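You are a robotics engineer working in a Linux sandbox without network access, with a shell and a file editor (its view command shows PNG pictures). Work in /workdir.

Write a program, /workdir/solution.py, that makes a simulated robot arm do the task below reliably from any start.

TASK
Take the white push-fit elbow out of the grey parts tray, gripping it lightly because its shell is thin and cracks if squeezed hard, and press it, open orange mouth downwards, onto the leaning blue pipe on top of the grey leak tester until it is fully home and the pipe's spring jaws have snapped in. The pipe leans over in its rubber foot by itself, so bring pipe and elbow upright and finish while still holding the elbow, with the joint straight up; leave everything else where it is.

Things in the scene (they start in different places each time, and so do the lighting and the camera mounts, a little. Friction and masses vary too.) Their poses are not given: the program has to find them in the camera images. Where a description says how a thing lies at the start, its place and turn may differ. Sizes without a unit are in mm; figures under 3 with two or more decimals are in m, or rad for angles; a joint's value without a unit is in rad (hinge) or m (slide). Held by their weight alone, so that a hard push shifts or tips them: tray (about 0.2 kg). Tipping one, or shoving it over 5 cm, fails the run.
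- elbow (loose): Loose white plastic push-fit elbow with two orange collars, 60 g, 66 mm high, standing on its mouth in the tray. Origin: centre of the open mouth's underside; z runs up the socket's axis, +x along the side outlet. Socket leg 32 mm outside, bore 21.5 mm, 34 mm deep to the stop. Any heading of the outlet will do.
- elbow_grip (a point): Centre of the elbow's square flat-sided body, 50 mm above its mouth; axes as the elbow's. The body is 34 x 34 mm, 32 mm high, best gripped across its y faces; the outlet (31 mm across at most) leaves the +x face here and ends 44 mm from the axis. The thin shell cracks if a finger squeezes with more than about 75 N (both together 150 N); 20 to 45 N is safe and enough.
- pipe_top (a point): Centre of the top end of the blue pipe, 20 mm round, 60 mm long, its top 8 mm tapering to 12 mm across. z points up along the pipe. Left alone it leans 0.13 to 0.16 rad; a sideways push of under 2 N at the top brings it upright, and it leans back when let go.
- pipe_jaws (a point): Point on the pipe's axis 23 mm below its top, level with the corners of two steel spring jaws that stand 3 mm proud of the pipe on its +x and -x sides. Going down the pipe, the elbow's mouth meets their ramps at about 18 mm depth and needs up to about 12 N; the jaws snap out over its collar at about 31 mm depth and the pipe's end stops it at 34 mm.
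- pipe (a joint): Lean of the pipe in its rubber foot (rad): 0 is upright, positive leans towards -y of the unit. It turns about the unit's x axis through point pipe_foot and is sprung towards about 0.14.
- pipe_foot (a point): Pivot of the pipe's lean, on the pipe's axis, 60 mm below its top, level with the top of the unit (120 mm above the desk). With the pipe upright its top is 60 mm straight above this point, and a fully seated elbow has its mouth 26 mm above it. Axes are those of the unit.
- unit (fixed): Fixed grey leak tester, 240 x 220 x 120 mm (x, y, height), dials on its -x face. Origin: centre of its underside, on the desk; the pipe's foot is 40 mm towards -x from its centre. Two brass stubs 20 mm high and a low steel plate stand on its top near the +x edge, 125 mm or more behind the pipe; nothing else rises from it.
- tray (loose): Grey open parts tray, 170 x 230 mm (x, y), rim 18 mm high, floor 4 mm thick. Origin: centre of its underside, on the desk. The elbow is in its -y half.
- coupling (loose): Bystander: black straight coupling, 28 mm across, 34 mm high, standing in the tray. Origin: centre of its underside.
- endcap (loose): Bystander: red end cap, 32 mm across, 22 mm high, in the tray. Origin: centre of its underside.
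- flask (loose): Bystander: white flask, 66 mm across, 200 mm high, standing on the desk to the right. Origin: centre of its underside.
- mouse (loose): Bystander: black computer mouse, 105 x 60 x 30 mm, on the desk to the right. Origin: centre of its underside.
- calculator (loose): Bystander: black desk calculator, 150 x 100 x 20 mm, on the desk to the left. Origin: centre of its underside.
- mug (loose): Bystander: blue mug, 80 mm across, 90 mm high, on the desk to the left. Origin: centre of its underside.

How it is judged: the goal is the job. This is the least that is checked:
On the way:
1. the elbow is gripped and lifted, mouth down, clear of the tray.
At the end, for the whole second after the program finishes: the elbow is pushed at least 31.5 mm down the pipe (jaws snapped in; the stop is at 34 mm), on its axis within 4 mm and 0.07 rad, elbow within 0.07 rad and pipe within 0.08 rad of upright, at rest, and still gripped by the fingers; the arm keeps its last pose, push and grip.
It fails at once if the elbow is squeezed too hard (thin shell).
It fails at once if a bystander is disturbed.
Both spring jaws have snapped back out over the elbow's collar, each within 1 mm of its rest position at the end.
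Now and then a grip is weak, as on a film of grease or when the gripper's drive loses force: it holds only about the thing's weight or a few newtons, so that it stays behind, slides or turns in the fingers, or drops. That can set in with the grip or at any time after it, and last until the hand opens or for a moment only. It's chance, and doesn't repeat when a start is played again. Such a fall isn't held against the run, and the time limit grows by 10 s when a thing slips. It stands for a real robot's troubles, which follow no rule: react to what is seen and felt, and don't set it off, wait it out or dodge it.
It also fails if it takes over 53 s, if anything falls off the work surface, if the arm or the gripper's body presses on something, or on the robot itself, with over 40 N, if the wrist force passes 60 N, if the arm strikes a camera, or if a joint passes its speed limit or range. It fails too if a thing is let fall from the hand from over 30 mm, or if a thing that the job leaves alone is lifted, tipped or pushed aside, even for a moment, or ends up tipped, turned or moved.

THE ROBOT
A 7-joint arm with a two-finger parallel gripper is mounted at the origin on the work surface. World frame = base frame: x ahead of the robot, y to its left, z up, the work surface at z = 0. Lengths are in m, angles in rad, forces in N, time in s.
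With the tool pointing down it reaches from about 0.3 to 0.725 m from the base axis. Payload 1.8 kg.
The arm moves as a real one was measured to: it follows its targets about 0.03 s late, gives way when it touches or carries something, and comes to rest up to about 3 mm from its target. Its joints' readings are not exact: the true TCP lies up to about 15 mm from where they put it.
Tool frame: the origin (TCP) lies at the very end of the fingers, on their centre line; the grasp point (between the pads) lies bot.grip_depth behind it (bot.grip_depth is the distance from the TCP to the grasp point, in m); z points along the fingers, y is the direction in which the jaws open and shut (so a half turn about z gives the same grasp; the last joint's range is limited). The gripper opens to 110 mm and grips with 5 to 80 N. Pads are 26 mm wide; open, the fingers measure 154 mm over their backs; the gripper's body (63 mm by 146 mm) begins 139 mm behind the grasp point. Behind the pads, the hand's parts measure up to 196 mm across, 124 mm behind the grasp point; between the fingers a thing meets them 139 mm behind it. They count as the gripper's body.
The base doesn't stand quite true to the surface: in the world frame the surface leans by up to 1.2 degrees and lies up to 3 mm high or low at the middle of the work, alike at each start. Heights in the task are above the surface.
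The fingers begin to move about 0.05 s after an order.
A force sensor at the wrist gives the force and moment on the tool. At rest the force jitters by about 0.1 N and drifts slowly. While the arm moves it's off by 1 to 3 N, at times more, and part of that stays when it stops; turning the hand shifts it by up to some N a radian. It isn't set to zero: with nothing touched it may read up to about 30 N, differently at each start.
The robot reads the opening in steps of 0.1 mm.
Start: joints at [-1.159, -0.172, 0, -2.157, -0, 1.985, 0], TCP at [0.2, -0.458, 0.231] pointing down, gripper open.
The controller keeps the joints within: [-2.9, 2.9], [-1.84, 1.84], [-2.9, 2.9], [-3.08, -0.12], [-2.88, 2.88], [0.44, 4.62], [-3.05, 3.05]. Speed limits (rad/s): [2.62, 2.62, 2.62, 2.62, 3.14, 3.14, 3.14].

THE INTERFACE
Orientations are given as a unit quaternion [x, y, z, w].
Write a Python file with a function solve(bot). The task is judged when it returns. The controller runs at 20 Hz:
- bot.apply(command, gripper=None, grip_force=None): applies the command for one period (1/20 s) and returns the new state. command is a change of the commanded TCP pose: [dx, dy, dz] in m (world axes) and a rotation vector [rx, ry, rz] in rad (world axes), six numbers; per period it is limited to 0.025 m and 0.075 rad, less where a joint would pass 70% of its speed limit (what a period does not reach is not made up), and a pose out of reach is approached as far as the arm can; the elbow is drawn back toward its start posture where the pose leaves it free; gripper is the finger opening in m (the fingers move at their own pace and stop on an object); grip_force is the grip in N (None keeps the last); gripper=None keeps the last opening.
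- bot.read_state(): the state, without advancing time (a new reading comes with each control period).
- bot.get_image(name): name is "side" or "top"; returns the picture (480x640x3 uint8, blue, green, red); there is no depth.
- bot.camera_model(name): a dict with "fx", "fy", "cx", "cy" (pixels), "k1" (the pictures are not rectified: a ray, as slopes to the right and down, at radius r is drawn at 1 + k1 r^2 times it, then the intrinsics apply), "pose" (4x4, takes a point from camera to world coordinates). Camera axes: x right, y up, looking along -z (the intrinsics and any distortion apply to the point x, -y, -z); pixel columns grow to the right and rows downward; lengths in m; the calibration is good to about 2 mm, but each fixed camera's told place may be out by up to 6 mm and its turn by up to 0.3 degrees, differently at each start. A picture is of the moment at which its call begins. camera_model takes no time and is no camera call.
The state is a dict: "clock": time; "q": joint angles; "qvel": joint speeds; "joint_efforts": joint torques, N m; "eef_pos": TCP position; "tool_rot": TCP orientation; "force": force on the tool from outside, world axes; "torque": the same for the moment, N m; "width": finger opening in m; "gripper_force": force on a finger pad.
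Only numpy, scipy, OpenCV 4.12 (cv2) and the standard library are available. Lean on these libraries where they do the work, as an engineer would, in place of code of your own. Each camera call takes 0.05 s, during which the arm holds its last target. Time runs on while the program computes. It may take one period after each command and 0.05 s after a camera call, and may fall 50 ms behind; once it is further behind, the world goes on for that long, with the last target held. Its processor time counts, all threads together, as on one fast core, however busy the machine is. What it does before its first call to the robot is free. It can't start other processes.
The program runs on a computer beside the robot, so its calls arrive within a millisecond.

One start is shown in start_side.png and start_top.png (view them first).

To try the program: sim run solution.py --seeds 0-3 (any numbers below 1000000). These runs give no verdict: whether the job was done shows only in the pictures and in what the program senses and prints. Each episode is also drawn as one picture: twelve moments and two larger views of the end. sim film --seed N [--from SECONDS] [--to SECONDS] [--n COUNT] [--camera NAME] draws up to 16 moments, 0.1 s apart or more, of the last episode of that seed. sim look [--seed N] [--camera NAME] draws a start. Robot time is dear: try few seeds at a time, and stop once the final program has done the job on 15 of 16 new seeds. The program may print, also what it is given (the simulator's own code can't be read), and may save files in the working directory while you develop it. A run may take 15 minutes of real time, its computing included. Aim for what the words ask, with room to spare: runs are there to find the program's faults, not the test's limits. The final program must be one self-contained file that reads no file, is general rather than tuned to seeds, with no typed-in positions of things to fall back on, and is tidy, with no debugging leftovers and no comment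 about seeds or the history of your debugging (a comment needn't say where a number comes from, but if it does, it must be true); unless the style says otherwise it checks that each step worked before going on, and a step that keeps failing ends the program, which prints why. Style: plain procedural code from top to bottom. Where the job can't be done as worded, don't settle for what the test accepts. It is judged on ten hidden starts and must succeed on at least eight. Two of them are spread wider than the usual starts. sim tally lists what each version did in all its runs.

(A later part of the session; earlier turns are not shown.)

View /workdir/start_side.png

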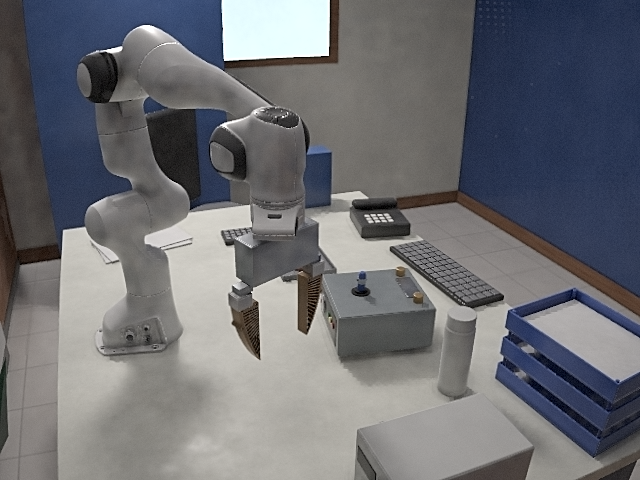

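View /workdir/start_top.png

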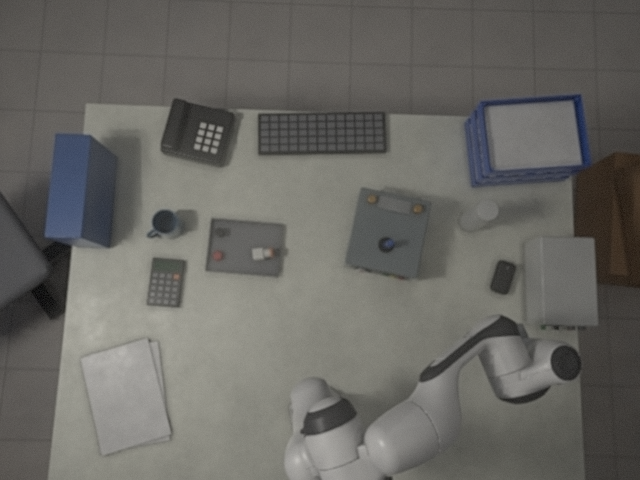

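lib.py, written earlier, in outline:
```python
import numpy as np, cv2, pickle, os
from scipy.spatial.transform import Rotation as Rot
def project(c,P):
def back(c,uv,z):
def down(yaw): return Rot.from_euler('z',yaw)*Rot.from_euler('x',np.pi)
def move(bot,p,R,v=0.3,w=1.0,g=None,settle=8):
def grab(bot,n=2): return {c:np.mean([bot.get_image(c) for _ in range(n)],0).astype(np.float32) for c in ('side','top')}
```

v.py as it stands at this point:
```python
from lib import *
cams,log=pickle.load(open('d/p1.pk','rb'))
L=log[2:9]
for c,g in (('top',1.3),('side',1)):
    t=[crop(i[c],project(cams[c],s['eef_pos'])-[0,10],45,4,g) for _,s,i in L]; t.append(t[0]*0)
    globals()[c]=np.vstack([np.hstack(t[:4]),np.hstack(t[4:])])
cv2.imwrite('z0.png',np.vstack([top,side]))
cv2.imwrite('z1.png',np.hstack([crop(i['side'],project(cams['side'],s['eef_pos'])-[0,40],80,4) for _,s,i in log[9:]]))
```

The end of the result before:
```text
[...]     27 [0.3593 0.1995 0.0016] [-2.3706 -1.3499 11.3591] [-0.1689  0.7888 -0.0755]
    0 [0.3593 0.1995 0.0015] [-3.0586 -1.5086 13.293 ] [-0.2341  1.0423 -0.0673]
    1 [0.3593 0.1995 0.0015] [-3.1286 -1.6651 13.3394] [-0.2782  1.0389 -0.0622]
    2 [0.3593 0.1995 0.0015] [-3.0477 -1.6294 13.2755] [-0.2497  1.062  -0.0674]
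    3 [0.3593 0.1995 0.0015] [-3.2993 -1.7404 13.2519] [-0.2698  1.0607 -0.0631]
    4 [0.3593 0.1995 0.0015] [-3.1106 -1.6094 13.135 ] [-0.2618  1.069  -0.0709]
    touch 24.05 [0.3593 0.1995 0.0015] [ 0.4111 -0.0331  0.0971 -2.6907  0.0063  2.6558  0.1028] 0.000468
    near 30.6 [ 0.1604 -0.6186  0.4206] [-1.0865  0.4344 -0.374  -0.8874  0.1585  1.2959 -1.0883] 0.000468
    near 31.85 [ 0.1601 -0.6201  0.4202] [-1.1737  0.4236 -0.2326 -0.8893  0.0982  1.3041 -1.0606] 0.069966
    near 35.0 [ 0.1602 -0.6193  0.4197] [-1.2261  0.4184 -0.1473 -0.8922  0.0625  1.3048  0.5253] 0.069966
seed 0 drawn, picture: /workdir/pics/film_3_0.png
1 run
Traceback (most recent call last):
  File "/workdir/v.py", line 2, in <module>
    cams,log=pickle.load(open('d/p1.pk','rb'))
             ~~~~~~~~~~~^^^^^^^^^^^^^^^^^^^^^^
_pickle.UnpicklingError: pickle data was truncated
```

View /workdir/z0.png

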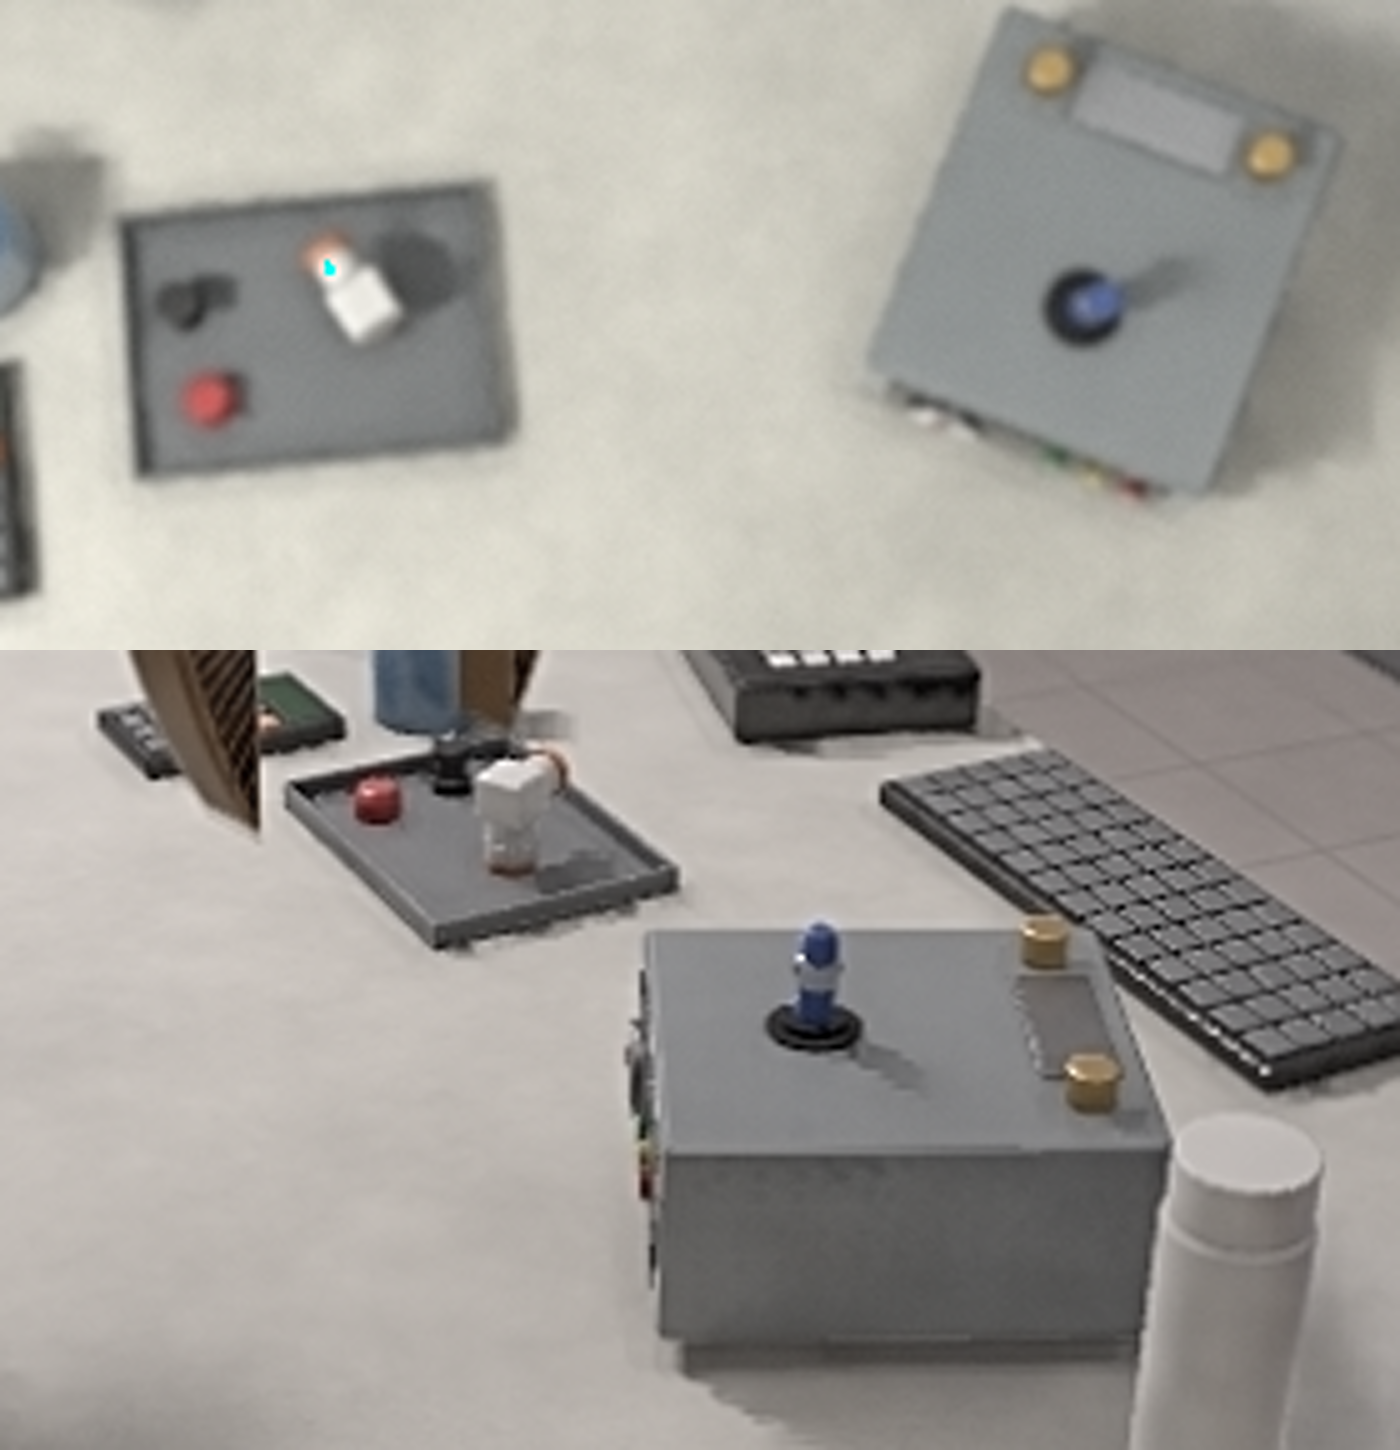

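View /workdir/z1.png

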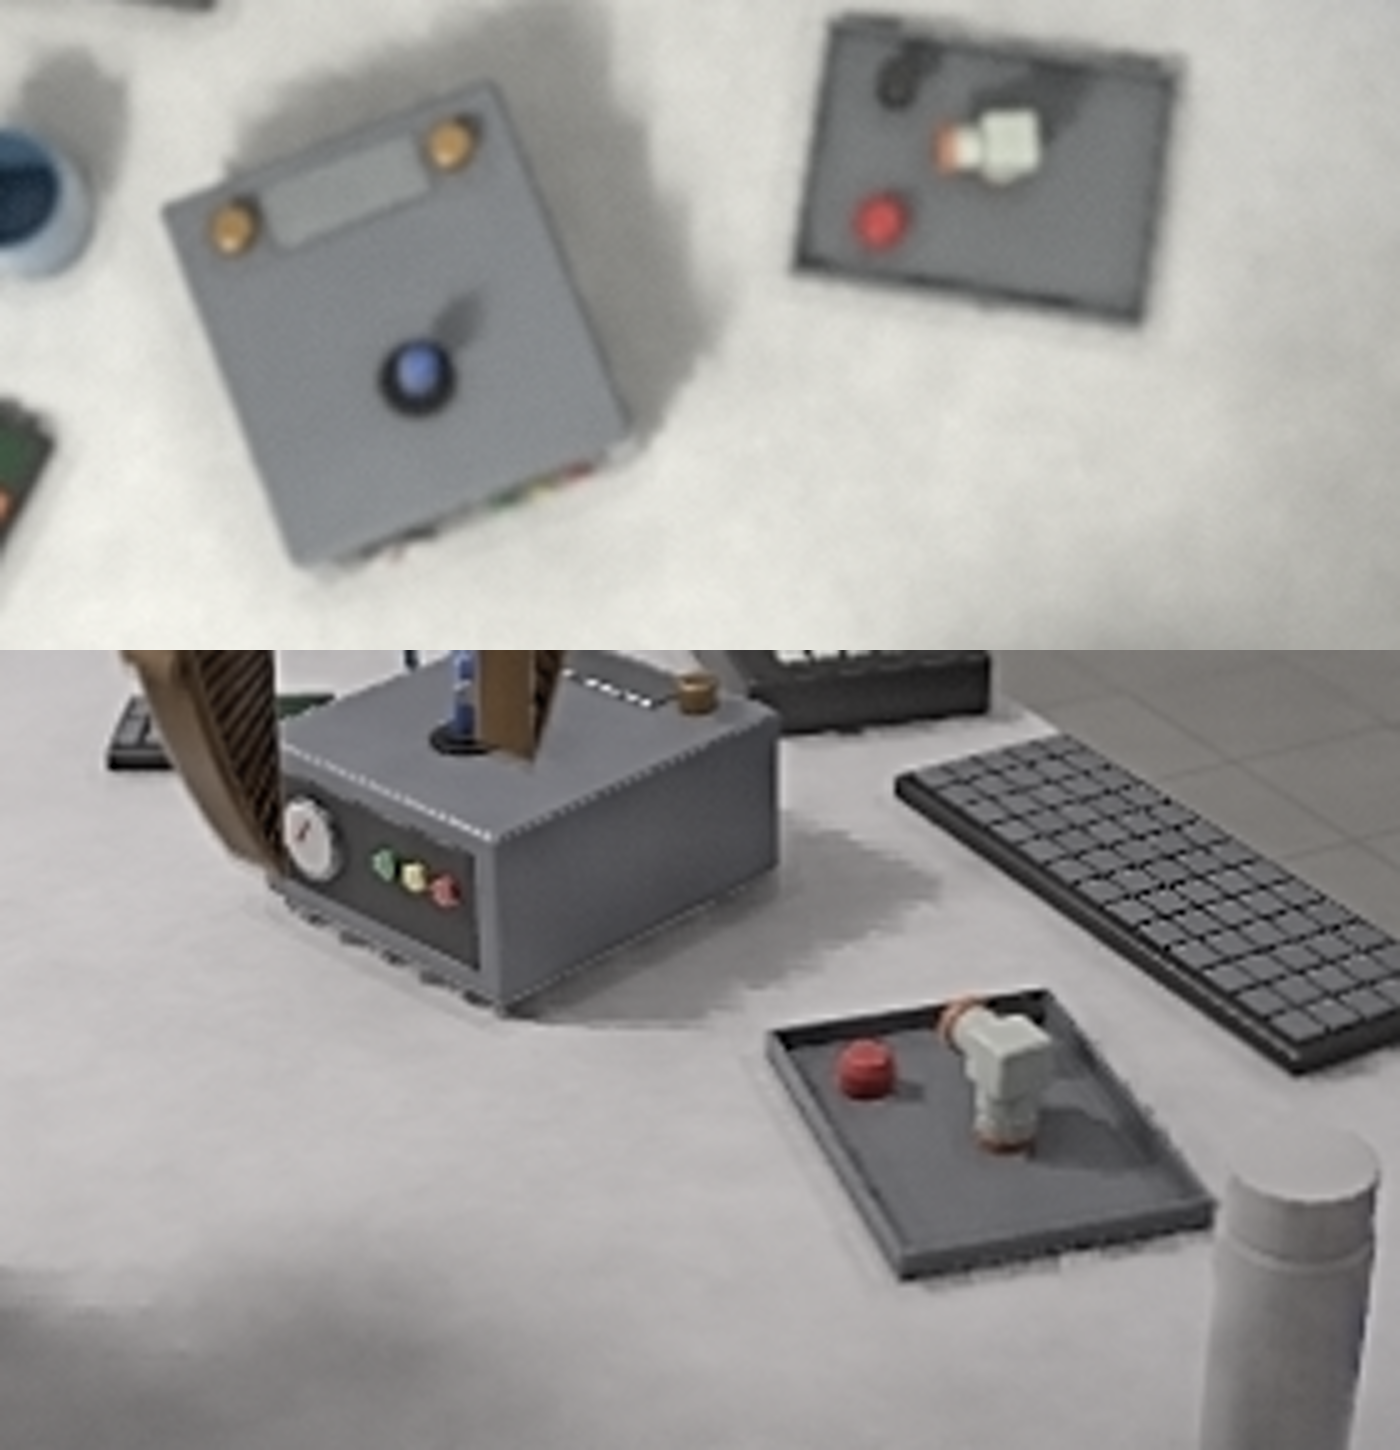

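```bash
cd /workdir; ls -la d; cat > v.py <<'E'
from lib import *
u=pickle._Unpickler(open('d/p1.pk','rb'))
try: u.load()
except Exception as e: print(e)
M=list(u.memo.values())
cams=[m for m in M if isinstance(m,dict) and 'side' in m and isinstance(m['side'],dict)][0]
log=[m for m in M if isinstance(m,tuple) and len(m)==3 and isinstance(m[0],str) and isinstance(m[1],dict)]
print(len(log))
pickle.dump((cams,log),open('d/p1b.pk','wb'))
L=log[2:9]
for c,g in (('top',1.3),('side',1)):
    t=[crop(i[c],project(cams[c],s['eef_pos'])-[0,10],45,4,g) for _,s,i in L]; t+=[t[0]*0]*(8-len(t))
    globals()[c]=np.vstack([np.hstack(t[:4]),np.hstack(t[4:])])
cv2.imwrite('z0.png',np.vstack([top,side]))
E
python3 v.py
```

View /workdir/z0.png

```text
total 108752
drwxr-xr-x 2 agent agent     4096 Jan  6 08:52 .
drwxr-xr-x 4 agent agent     4096 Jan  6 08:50 ..
-rw-r--r-- 1 agent agent 67108864 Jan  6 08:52 p1.pk
-rw-r--r-- 1 agent agent 22120219 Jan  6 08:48 s0.pk
-rw-r--r-- 1 agent agent 22120219 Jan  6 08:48 s1.pk

9
```

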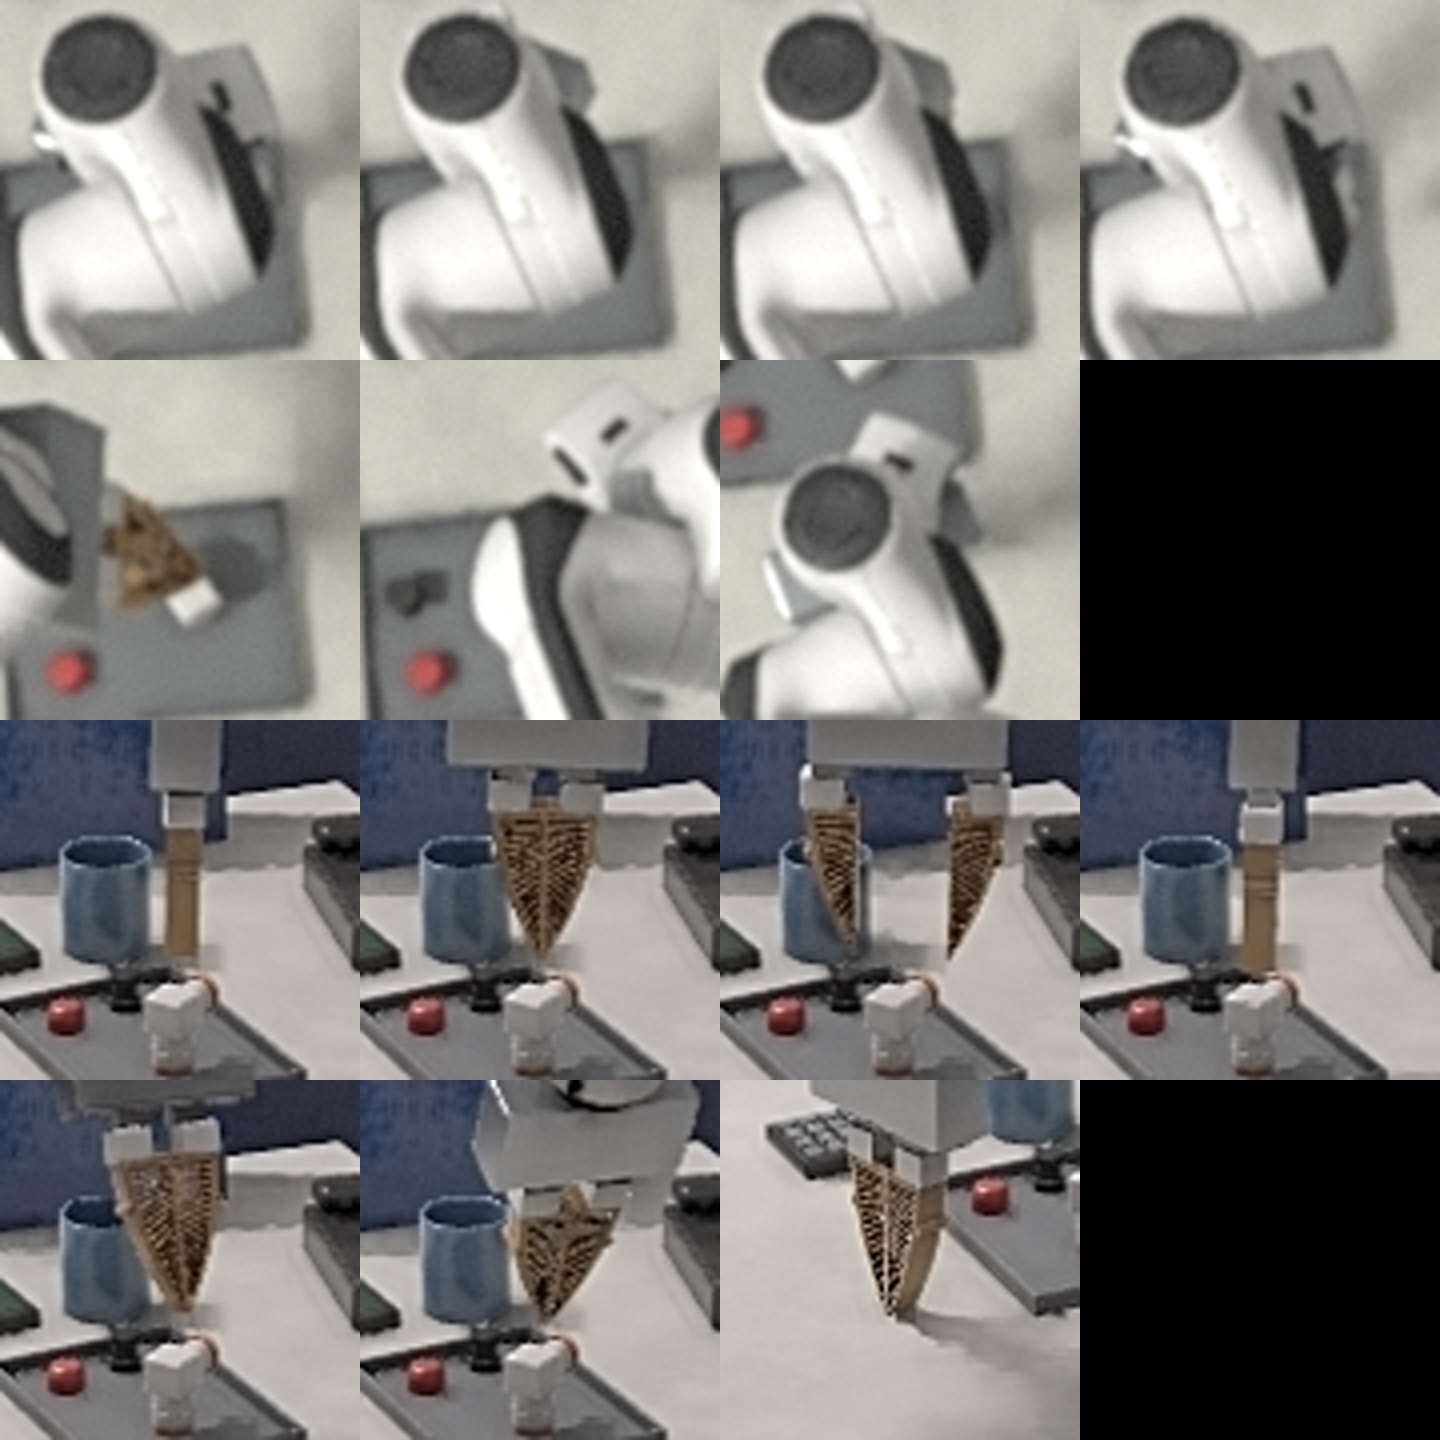

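```bash
cd /workdir; rm d/p1.pk; mkdir -p L; for s in $(seq 2 25); do f=$(sim look --seed $s --camera top | awk '/picture/{print $2}'); mv $f L/top$s.png; done; python3 - <<'E'
import cv2,numpy as np
t=[cv2.imread(f'L/top{s}.png')[130:350,130:530] for s in range(2,26)]
cv2.imwrite('z0.png',np.vstack([np.hstack(t[i:i+4]) for i in range(0,24,4)]))
from lib import *
cams,log=pickle.load(open('d/p1b.pk','rb'))
c1,a,b=pickle.load(open('d/s1.pk','rb'))
s=np.mean(b['side'],0); s0=log[1][2]['side']
Z=lambda im,x,y:cv2.resize(np.clip(im[y-22:y+22,x-22:x+22],0,255).astype(np.uint8),None,fx=11,fy=11,interpolation=cv2.INTER_NEAREST)
cv2.imwrite('z1.png',np.vstack([np.hstack([Z(s,400,296),Z(s0,303,243),Z(s0,363,277)]),np.hstack([Z(np.mean(b['top'],0)*1.3,378,199),Z(log[0][2]['top']*1.3,250,227),Z(log[0][2]['top']*1.3,397,231)])]))
E
```

View /workdir/z0.png

View /workdir/z1.png

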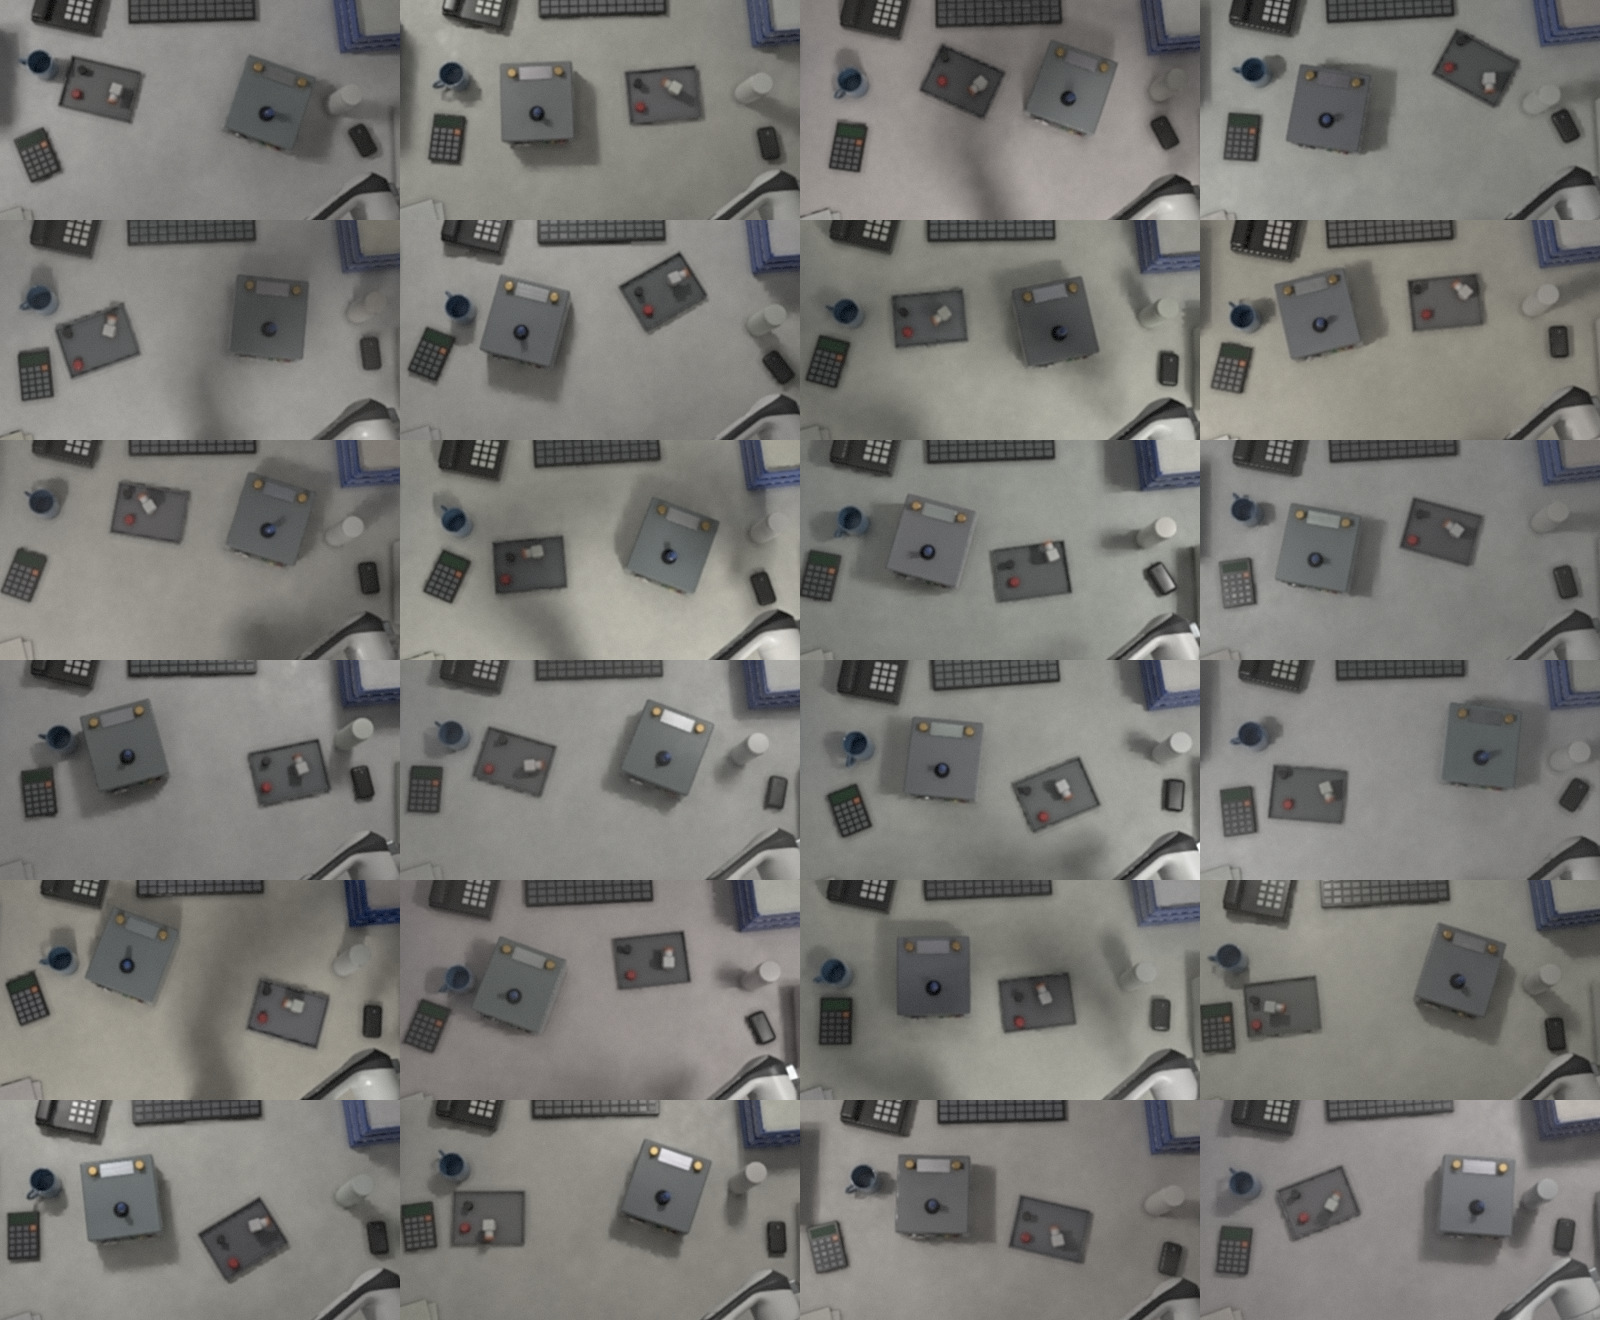

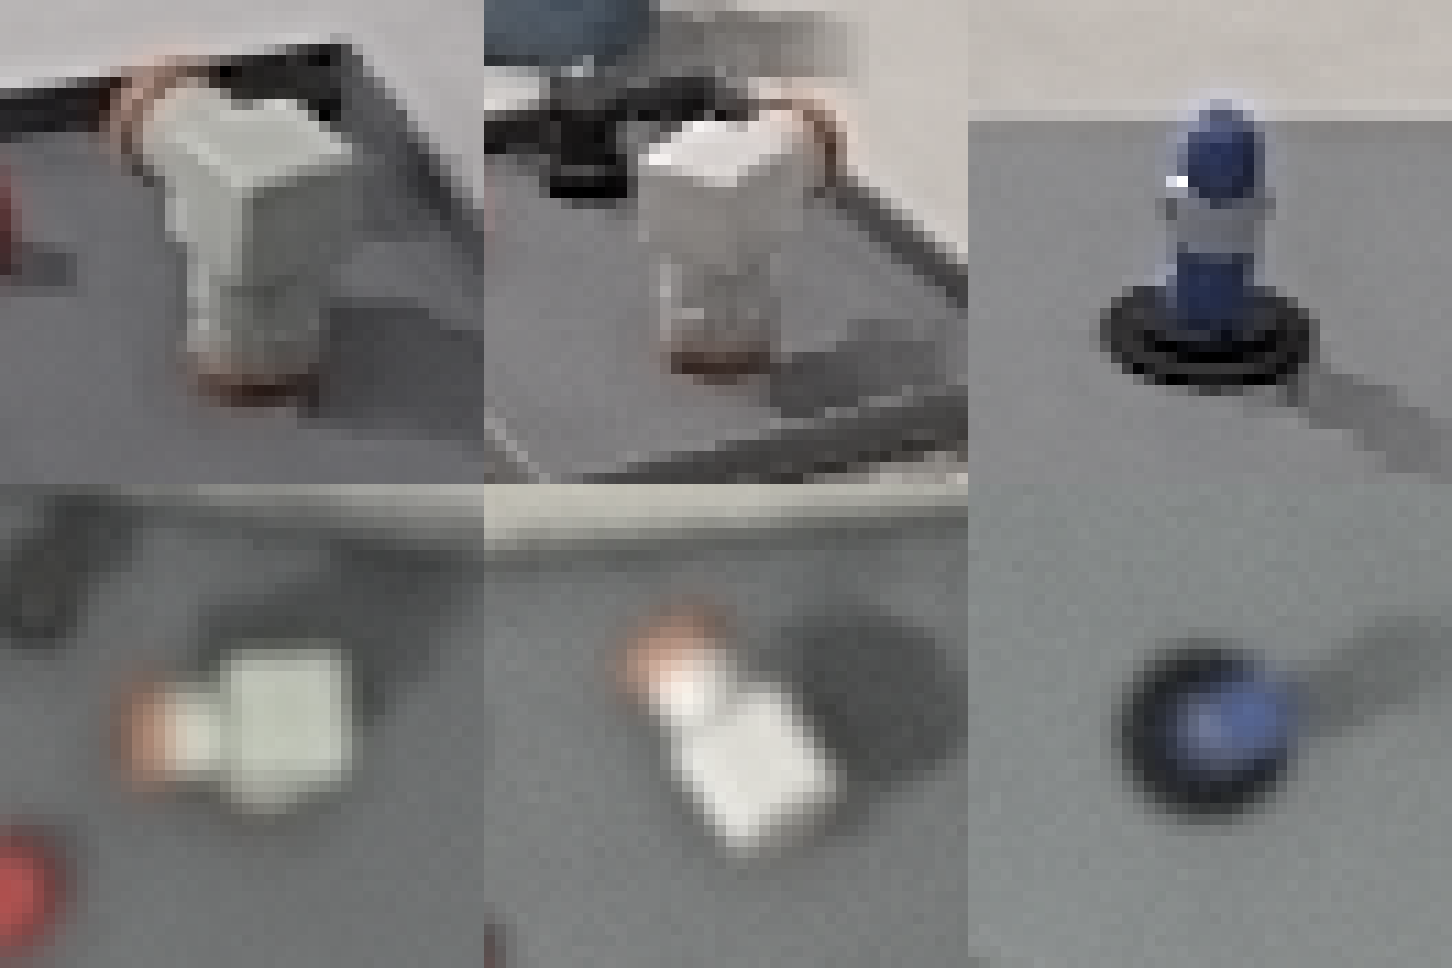

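```bash
cd /workdir; cat > vis.py <<'E'
import cv2
import numpy as np
from scipy.optimize import least_squares
from scipy.spatial import ConvexHull
from scipy.spatial.transform import Rotation as Rot
cv2.setNumThreads(1)
WHITE, ORANGE, BROWN, BLACK, BLUE, STEEL, BRASS = range(7)
FINE = 3
def solid(points_mm, paint):
    points = np.asarray(points_mm, float) / 1000
    return points, np.unique(ConvexHull(points).equations.round(7), axis=0), paint
def lathe(profile, paint, along_x=False):
    turns = np.arange(14) * 2 * np.pi / 14
    points = np.array([[1.017*r * np.cos(a), 1.017*r * np.sin(a), z] for z, r in profile for a in turns])
    return solid(points[:, [2, 1, 0]] + [0, 0, 50] if along_x else points, paint)
def placed(model, position, rotation=Rot.identity()):
    R = rotation.as_matrix()
    out = []
    for points, planes, paint in model:
        normals = planes[:, :3] @ R.T
        out.append((points @ R.T + position, np.c_[normals, planes[:, 3] - normals @ position], paint))
    return out
def project(cam, points):
    T = cam["pose"]
    p = (np.asarray(points, float) - T[:3, 3]) @ T[:3, :3]
    s = p[..., :2] * [1, -1] / -p[..., 2:]
    s = s * (1 + cam["k1"] * (s ** 2).sum(-1, keepdims=True))
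    return s * [cam["fx"], cam["fy"]] + [cam["cx"], cam["cy"]]
def rays(cam, pixels):
    s = drawn = (np.asarray(pixels, float) - [cam["cx"], cam["cy"]]) / [cam["fx"], cam["fy"]]
    for _ in range(6):
        s = drawn / (1 + cam["k1"] * (s ** 2).sum(-1, keepdims=True))
    return np.stack([s[..., 0], -s[..., 1], -np.ones(s.shape[:-1])], -1) @ cam["pose"][:3, :3].T
def at_height(cam, pixels, z):
    eye, d = cam["pose"][:3, 3], rays(cam, pixels)
    return eye + d * (z - eye[2]) / d[..., 2:]
def window(cam, picture, scene, margin):
    pixels = project(cam, np.vstack([part[0] for part in scene]))
    lo = np.maximum(pixels.min(0).astype(int) - margin, 0)
    hi = np.minimum(pixels.max(0).astype(int) + margin + 2, picture.shape[1::-1])
    u, v = [(np.arange(a * FINE, b * FINE) + 0.5) / FINE - 0.5 for a, b in zip(lo, hi)]
    return dict(cam=cam, lo=lo, rays=rays(cam, np.stack(np.meshgrid(u, v), -1)).astype(np.float32),
                patch=picture[lo[1]:hi[1], lo[0]:hi[0]])
def render(win, scene):
    cam, grid = win["cam"], win["rays"]
    eye = cam["pose"][:3, 3]
    paints = sorted({part[2] for part in scene})
    depth = np.full(grid.shape[:2], np.inf, np.float32)
    layers = np.zeros(grid.shape[:2] + (len(paints) + 3,), np.float32)
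    for points, planes, paint in scene:
        box = (project(cam, points) - win["lo"] + 0.5) * FINE
        (u0, v0), (u1, v1) = np.maximum([box.min(0), box.max(0) + 2], 0).astype(int)
        area = np.s_[v0:v1, u0:u1]
        if depth[area].size == 0:
            continue
        outside = (planes[:, :3] @ eye + planes[:, 3]).astype(np.float32)
        inverse = -np.tensordot((planes[:, :3] / outside[:, None]).astype(np.float32), grid[area], (1, 2))
        front = outside > 0
        entry = inverse[front].min(0)
        hit = (entry > inverse[~front].max(0)) & (entry * np.minimum(depth[area],99) > 1)
        depth[area][hit] = 1 / entry[hit]
        faces = np.zeros((front.sum(), layers.shape[2]), np.float32)
        faces[:, paints.index(paint)] = 1
        if paint == paints[0]:
            faces[:, -3:] = planes[front, :3]
        layers[area][hit] = faces[inverse[front][:, hit].argmin(0)]
    layers = cv2.resize(layers, win["patch"].shape[1::-1], interpolation=cv2.INTER_AREA)
    return cv2.GaussianBlur(layers, (0, 0), cam["blur"])
def misfit(win, scene, backdrop):
    layers = render(win, scene)
    A = layers.reshape(-1, layers.shape[2]).astype(float)
    b = (win["patch"] - backdrop * (1 - layers[..., :-3].sum(2, keepdims=True))).reshape(-1, 3)
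    colours = np.linalg.solve(A.T @ A + 0.01 * np.eye(A.shape[1]), A.T @ b)
    return b - A @ colours, colours
MIX=np.array([[.114,.587,.299],[0,-2,2],[-1.5,.75,.75]]).T
def fit(cam, picture, scene_of, x, steps, rounds=2, backdrop=None,nfev=6):
    x, steps = np.array(x, float), np.array(steps, float)
    for _ in range(rounds):
        win = window(cam, picture, scene_of(x), 5)
        cover = render(win, scene_of(x))[..., :-3].sum(2)
        hole = cv2.dilate((cover > 0.15).astype(np.uint8), cv2.getStructuringElement(cv2.MORPH_ELLIPSE,(5,5)))
        back = cv2.inpaint(win["patch"].astype(np.uint8), hole, 2, cv2.INPAINT_NS).astype(np.float32)
        f = lambda k: (misfit(win, scene_of(x + k * steps), back)[0] @ MIX)[hole.ravel()>=0].ravel()
        def jac(k):
            return np.transpose([(f(k + e) - f(k - e)) / 2 for e in np.eye(len(k))])
        r = least_squares(f, np.zeros(len(x)), jac, loss="soft_l1", f_scale=15, max_nfev=nfev, x_scale=4, xtol=0.02, ftol=1e-3)
        x = x + r.x * steps
    res, colours = misfit(win, scene_of(x), back)
    fit.dbg=np.hstack([win['patch'], win['patch']-res.reshape(win['patch'].shape),128+2*res.reshape(win['patch'].shape)])
    return x, colours, r.cost
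def elbow(d=(4,14.5,16,14,38,15.5)):
    h,r0,r1,r2,x,r3=d
    return [lathe([(0,r0),(h,r0)],ORANGE),lathe([(h,r1),(34,r1)],WHITE),
      solid([[a,b,c] for a in(-17,17) for b in(-17,17) for c in(34,66)],WHITE),
      lathe([(17,r2),(x,r2)],WHITE,True),lathe([(x,r3),(44,r3)],ORANGE,True)]
def fingers(w,d=(2,14,25,33,36,118,13)):
    prof=[(0,0),(0,d[0]),(30,d[1]),(60,d[2]),(90,d[3]),(d[5],d[4]),(d[5],0)]
    return [solid([[x,s*(t+w*500),-z] for z,t in prof for x in(-d[6],d[6])],BROWN) for s in(-1,1)]
def pipe(lean,d=(24,3,13,7,26,38)):
    p=[lathe([(0,10),(d[4],10)],BLUE),lathe([(d[4],10.5),(d[5],10.5)],STEEL),lathe([(d[5],10),(52,10),(60,6)],BLUE)]
    return [lathe([(0,d[0]),(d[1],d[0])],BLACK),lathe([(0,d[2]),(d[3],d[2])],BLACK)]+placed(p,np.zeros(3),Rot.from_euler('x',lean))
def sheet(L,f=6,name='z0.png',W=1500):
    L=[cv2.resize(np.clip(a,0,255).astype(np.uint8),None,fx=f,fy=f,interpolation=cv2.INTER_NEAREST) for a in L]
    out=np.zeros((4000,W,3),np.uint8);x=y=h=0
    for a in L:
        a=a[:,:W]
        if x+a.shape[1]>W: x=0;y+=h+4;h=0
        out[y:y+a.shape[0],x:x+a.shape[1]]=a;x+=a.shape[1]+4;h=max(h,a.shape[0])
    cv2.imwrite(name,out[:y+h])
E
cat > v.py <<'E'
from vis import *
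import pickle,time
np.set_printoptions(precision=4,suppress=True,linewidth=200)
c0,log=pickle.load(open('d/p1b.pk','rb'))
c1,a,b=pickle.load(open('d/s1.pk','rb'))
for c in(c0,c1): c['top']['blur']=1.0;c['side']['blur']=0.4
I0={'top':log[0][2]['top'],'side':log[1][2]['side']}; I1={k:np.mean(b[k],0).astype(np.float32) for k in b}
D=[];Z=lambda a:Rot.from_euler('z',a)
for c,I,n,uv,z,yaw in((c0,I0,'top',(253,230.5),.07,.5),(c1,I1,'top',(382,198),.07,1.6),(c0,I0,'side',(302,252.5),.004,.5),(c1,I1,'side',(401,307),.004,1.6)):
    p=at_height(c[n],uv,z); t=time.process_time();E=elbow()
    x,col,cost=fit(c[n],I[n],lambda x:placed(E,np.r_[x[:2],.004],Z(x[2])),[p[0],p[1],yaw],[.001,.001,.04]);print(n,x,cost,time.process_time()-t,col[:2].ravel());D.append(fit.dbg)
    x,col,cost=fit(c[n],I[n],lambda x:placed(elbow(x[3:]),np.r_[x[:2],.004],Z(x[2])),[*x,4,14.5,16,14,38,15.5],[.001,.001,.04]+[.8]*6);print(n,x,cost);D.append(fit.dbg)
for c,I,n,uv,yaw in((c0,I0,'top',(397,231),-.4),(c0,I0,'side',(362.5,285),-.4),(c1,I1,'top',(263,245),.4)):
    p=at_height(c[n],uv,.12)
    x,col,cost=fit(c[n],I[n],lambda x:placed(pipe(.145,x[2:]),np.r_[x[:2],.12],Z(yaw)),[p[0],p[1],24,3,13,7,26,38],[.001,.001]+[.8]*6,3);print(n,x,cost);D.append(fit.dbg)
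for i,n in((2,'side'),(3,'side'),(4,'side'),(6,'side'),(6,'top')):
    s=log[i][1];R=Rot.from_quat(s['tool_rot']);T=c0[n]['pose'][:3,:2]
    x,col,cost=fit(c0[n],log[i][2][n],lambda x:placed(fingers(s['width']),s['eef_pos']+T@x[:2],R),[0,0],[.001]*2,4);print(i,n,x,cost)
    x,col,cost=fit(c0[n],log[i][2][n],lambda x:placed(fingers(s['width'],[1,*x[2:]]),s['eef_pos']+T@x[:2],R),[*x,14,25,33,36,118,13],[.001]*2+[.8]*6,2);print(i,n,x,cost);D.append(fit.dbg)
sheet(D,5)
E
python3 v.py
```

View /workdir/z0.png

```text
top [0.533  0.2281 0.5983] 13453.063122971469 0.2849065389999996 [ 43.0075  47.4023  59.3545  77.5918  96.5666 136.924 ]
top [ 0.533   0.2281  0.5983  4.     14.5    16.     14.     38.     15.5   ] 13708.085462338124
top [ 0.629  -0.1601  1.6202] 15204.148868072145 0.22701875799999982 [ 74.5202  80.9646  81.8663  65.6488  80.6532 115.7802]
top [ 0.6287 -0.1587  1.6129 -3.4312 12.3074 12.1475 13.1352 32.7344 15.2979] 8425.962630714996
side [0.5232 0.2201 0.6054] 66943.04824773673 0.22519345299999927 [179.9466 178.743  176.3838  58.0284  66.9864  88.2545]
side [ 0.523   0.2195  0.6109  9.349  13.5133 15.5391 13.5575 40.1443 15.0538] 54958.118920784735
side [ 0.6333 -0.1795  1.5574] 95755.11450001212 0.44778248699999956 [142.4078 141.9471 134.5576  63.5544  72.394   96.7594]
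side [ 0.6332 -0.179   1.5729 10.5665 14.626  15.0901 12.7077 37.2506 16.419 ] 78589.99821752058
top [ 0.5171 -0.2065 23.1588  6.0108 11.966   7.479  15.9942 42.3981] 3092.5108474524063
side [ 0.512  -0.2072 22.8577  3.2546 16.3683  7.8702 30.9192 46.2481] 48274.40060335377
top [ 0.4748  0.2085 23.3949  3.3053 14.4932  5.6006 15.923  40.1749] 5568.934288551116
2 side [-0.0002 -0.0088] 69020.5922885681
2 side [ -0.0002  -0.0088  13.9953  25.0051  32.9954  36.0091 117.9927  12.9404] 69352.83828546209
3 side [ 0.001  -0.0094] 192262.03395495587
3 side [  0.0004  -0.008   17.898   29.0951  37.6955  37.7599 117.6454  13.0402] 175390.32606282356
4 side [ 0.0012 -0.0105] 286446.7849207577
4 side [  0.0007  -0.0085  16.8839  28.6342  39.1742  37.4891 117.7611  15.048 ] 259984.27680072875
6 side [ 0.0012 -0.0098] 206510.57645271812
6 side [  0.0003  -0.0104  16.8703  28.8632  38.0143  37.6273 121.2878  14.7248] 177707.2645221278
6 top [0.0086 0.0035] 69986.14440040434
6 top [  0.0115   0.004   15.8922  27.9576  36.7995  40.8117 122.8927   7.7588] 56565.922237451225
```

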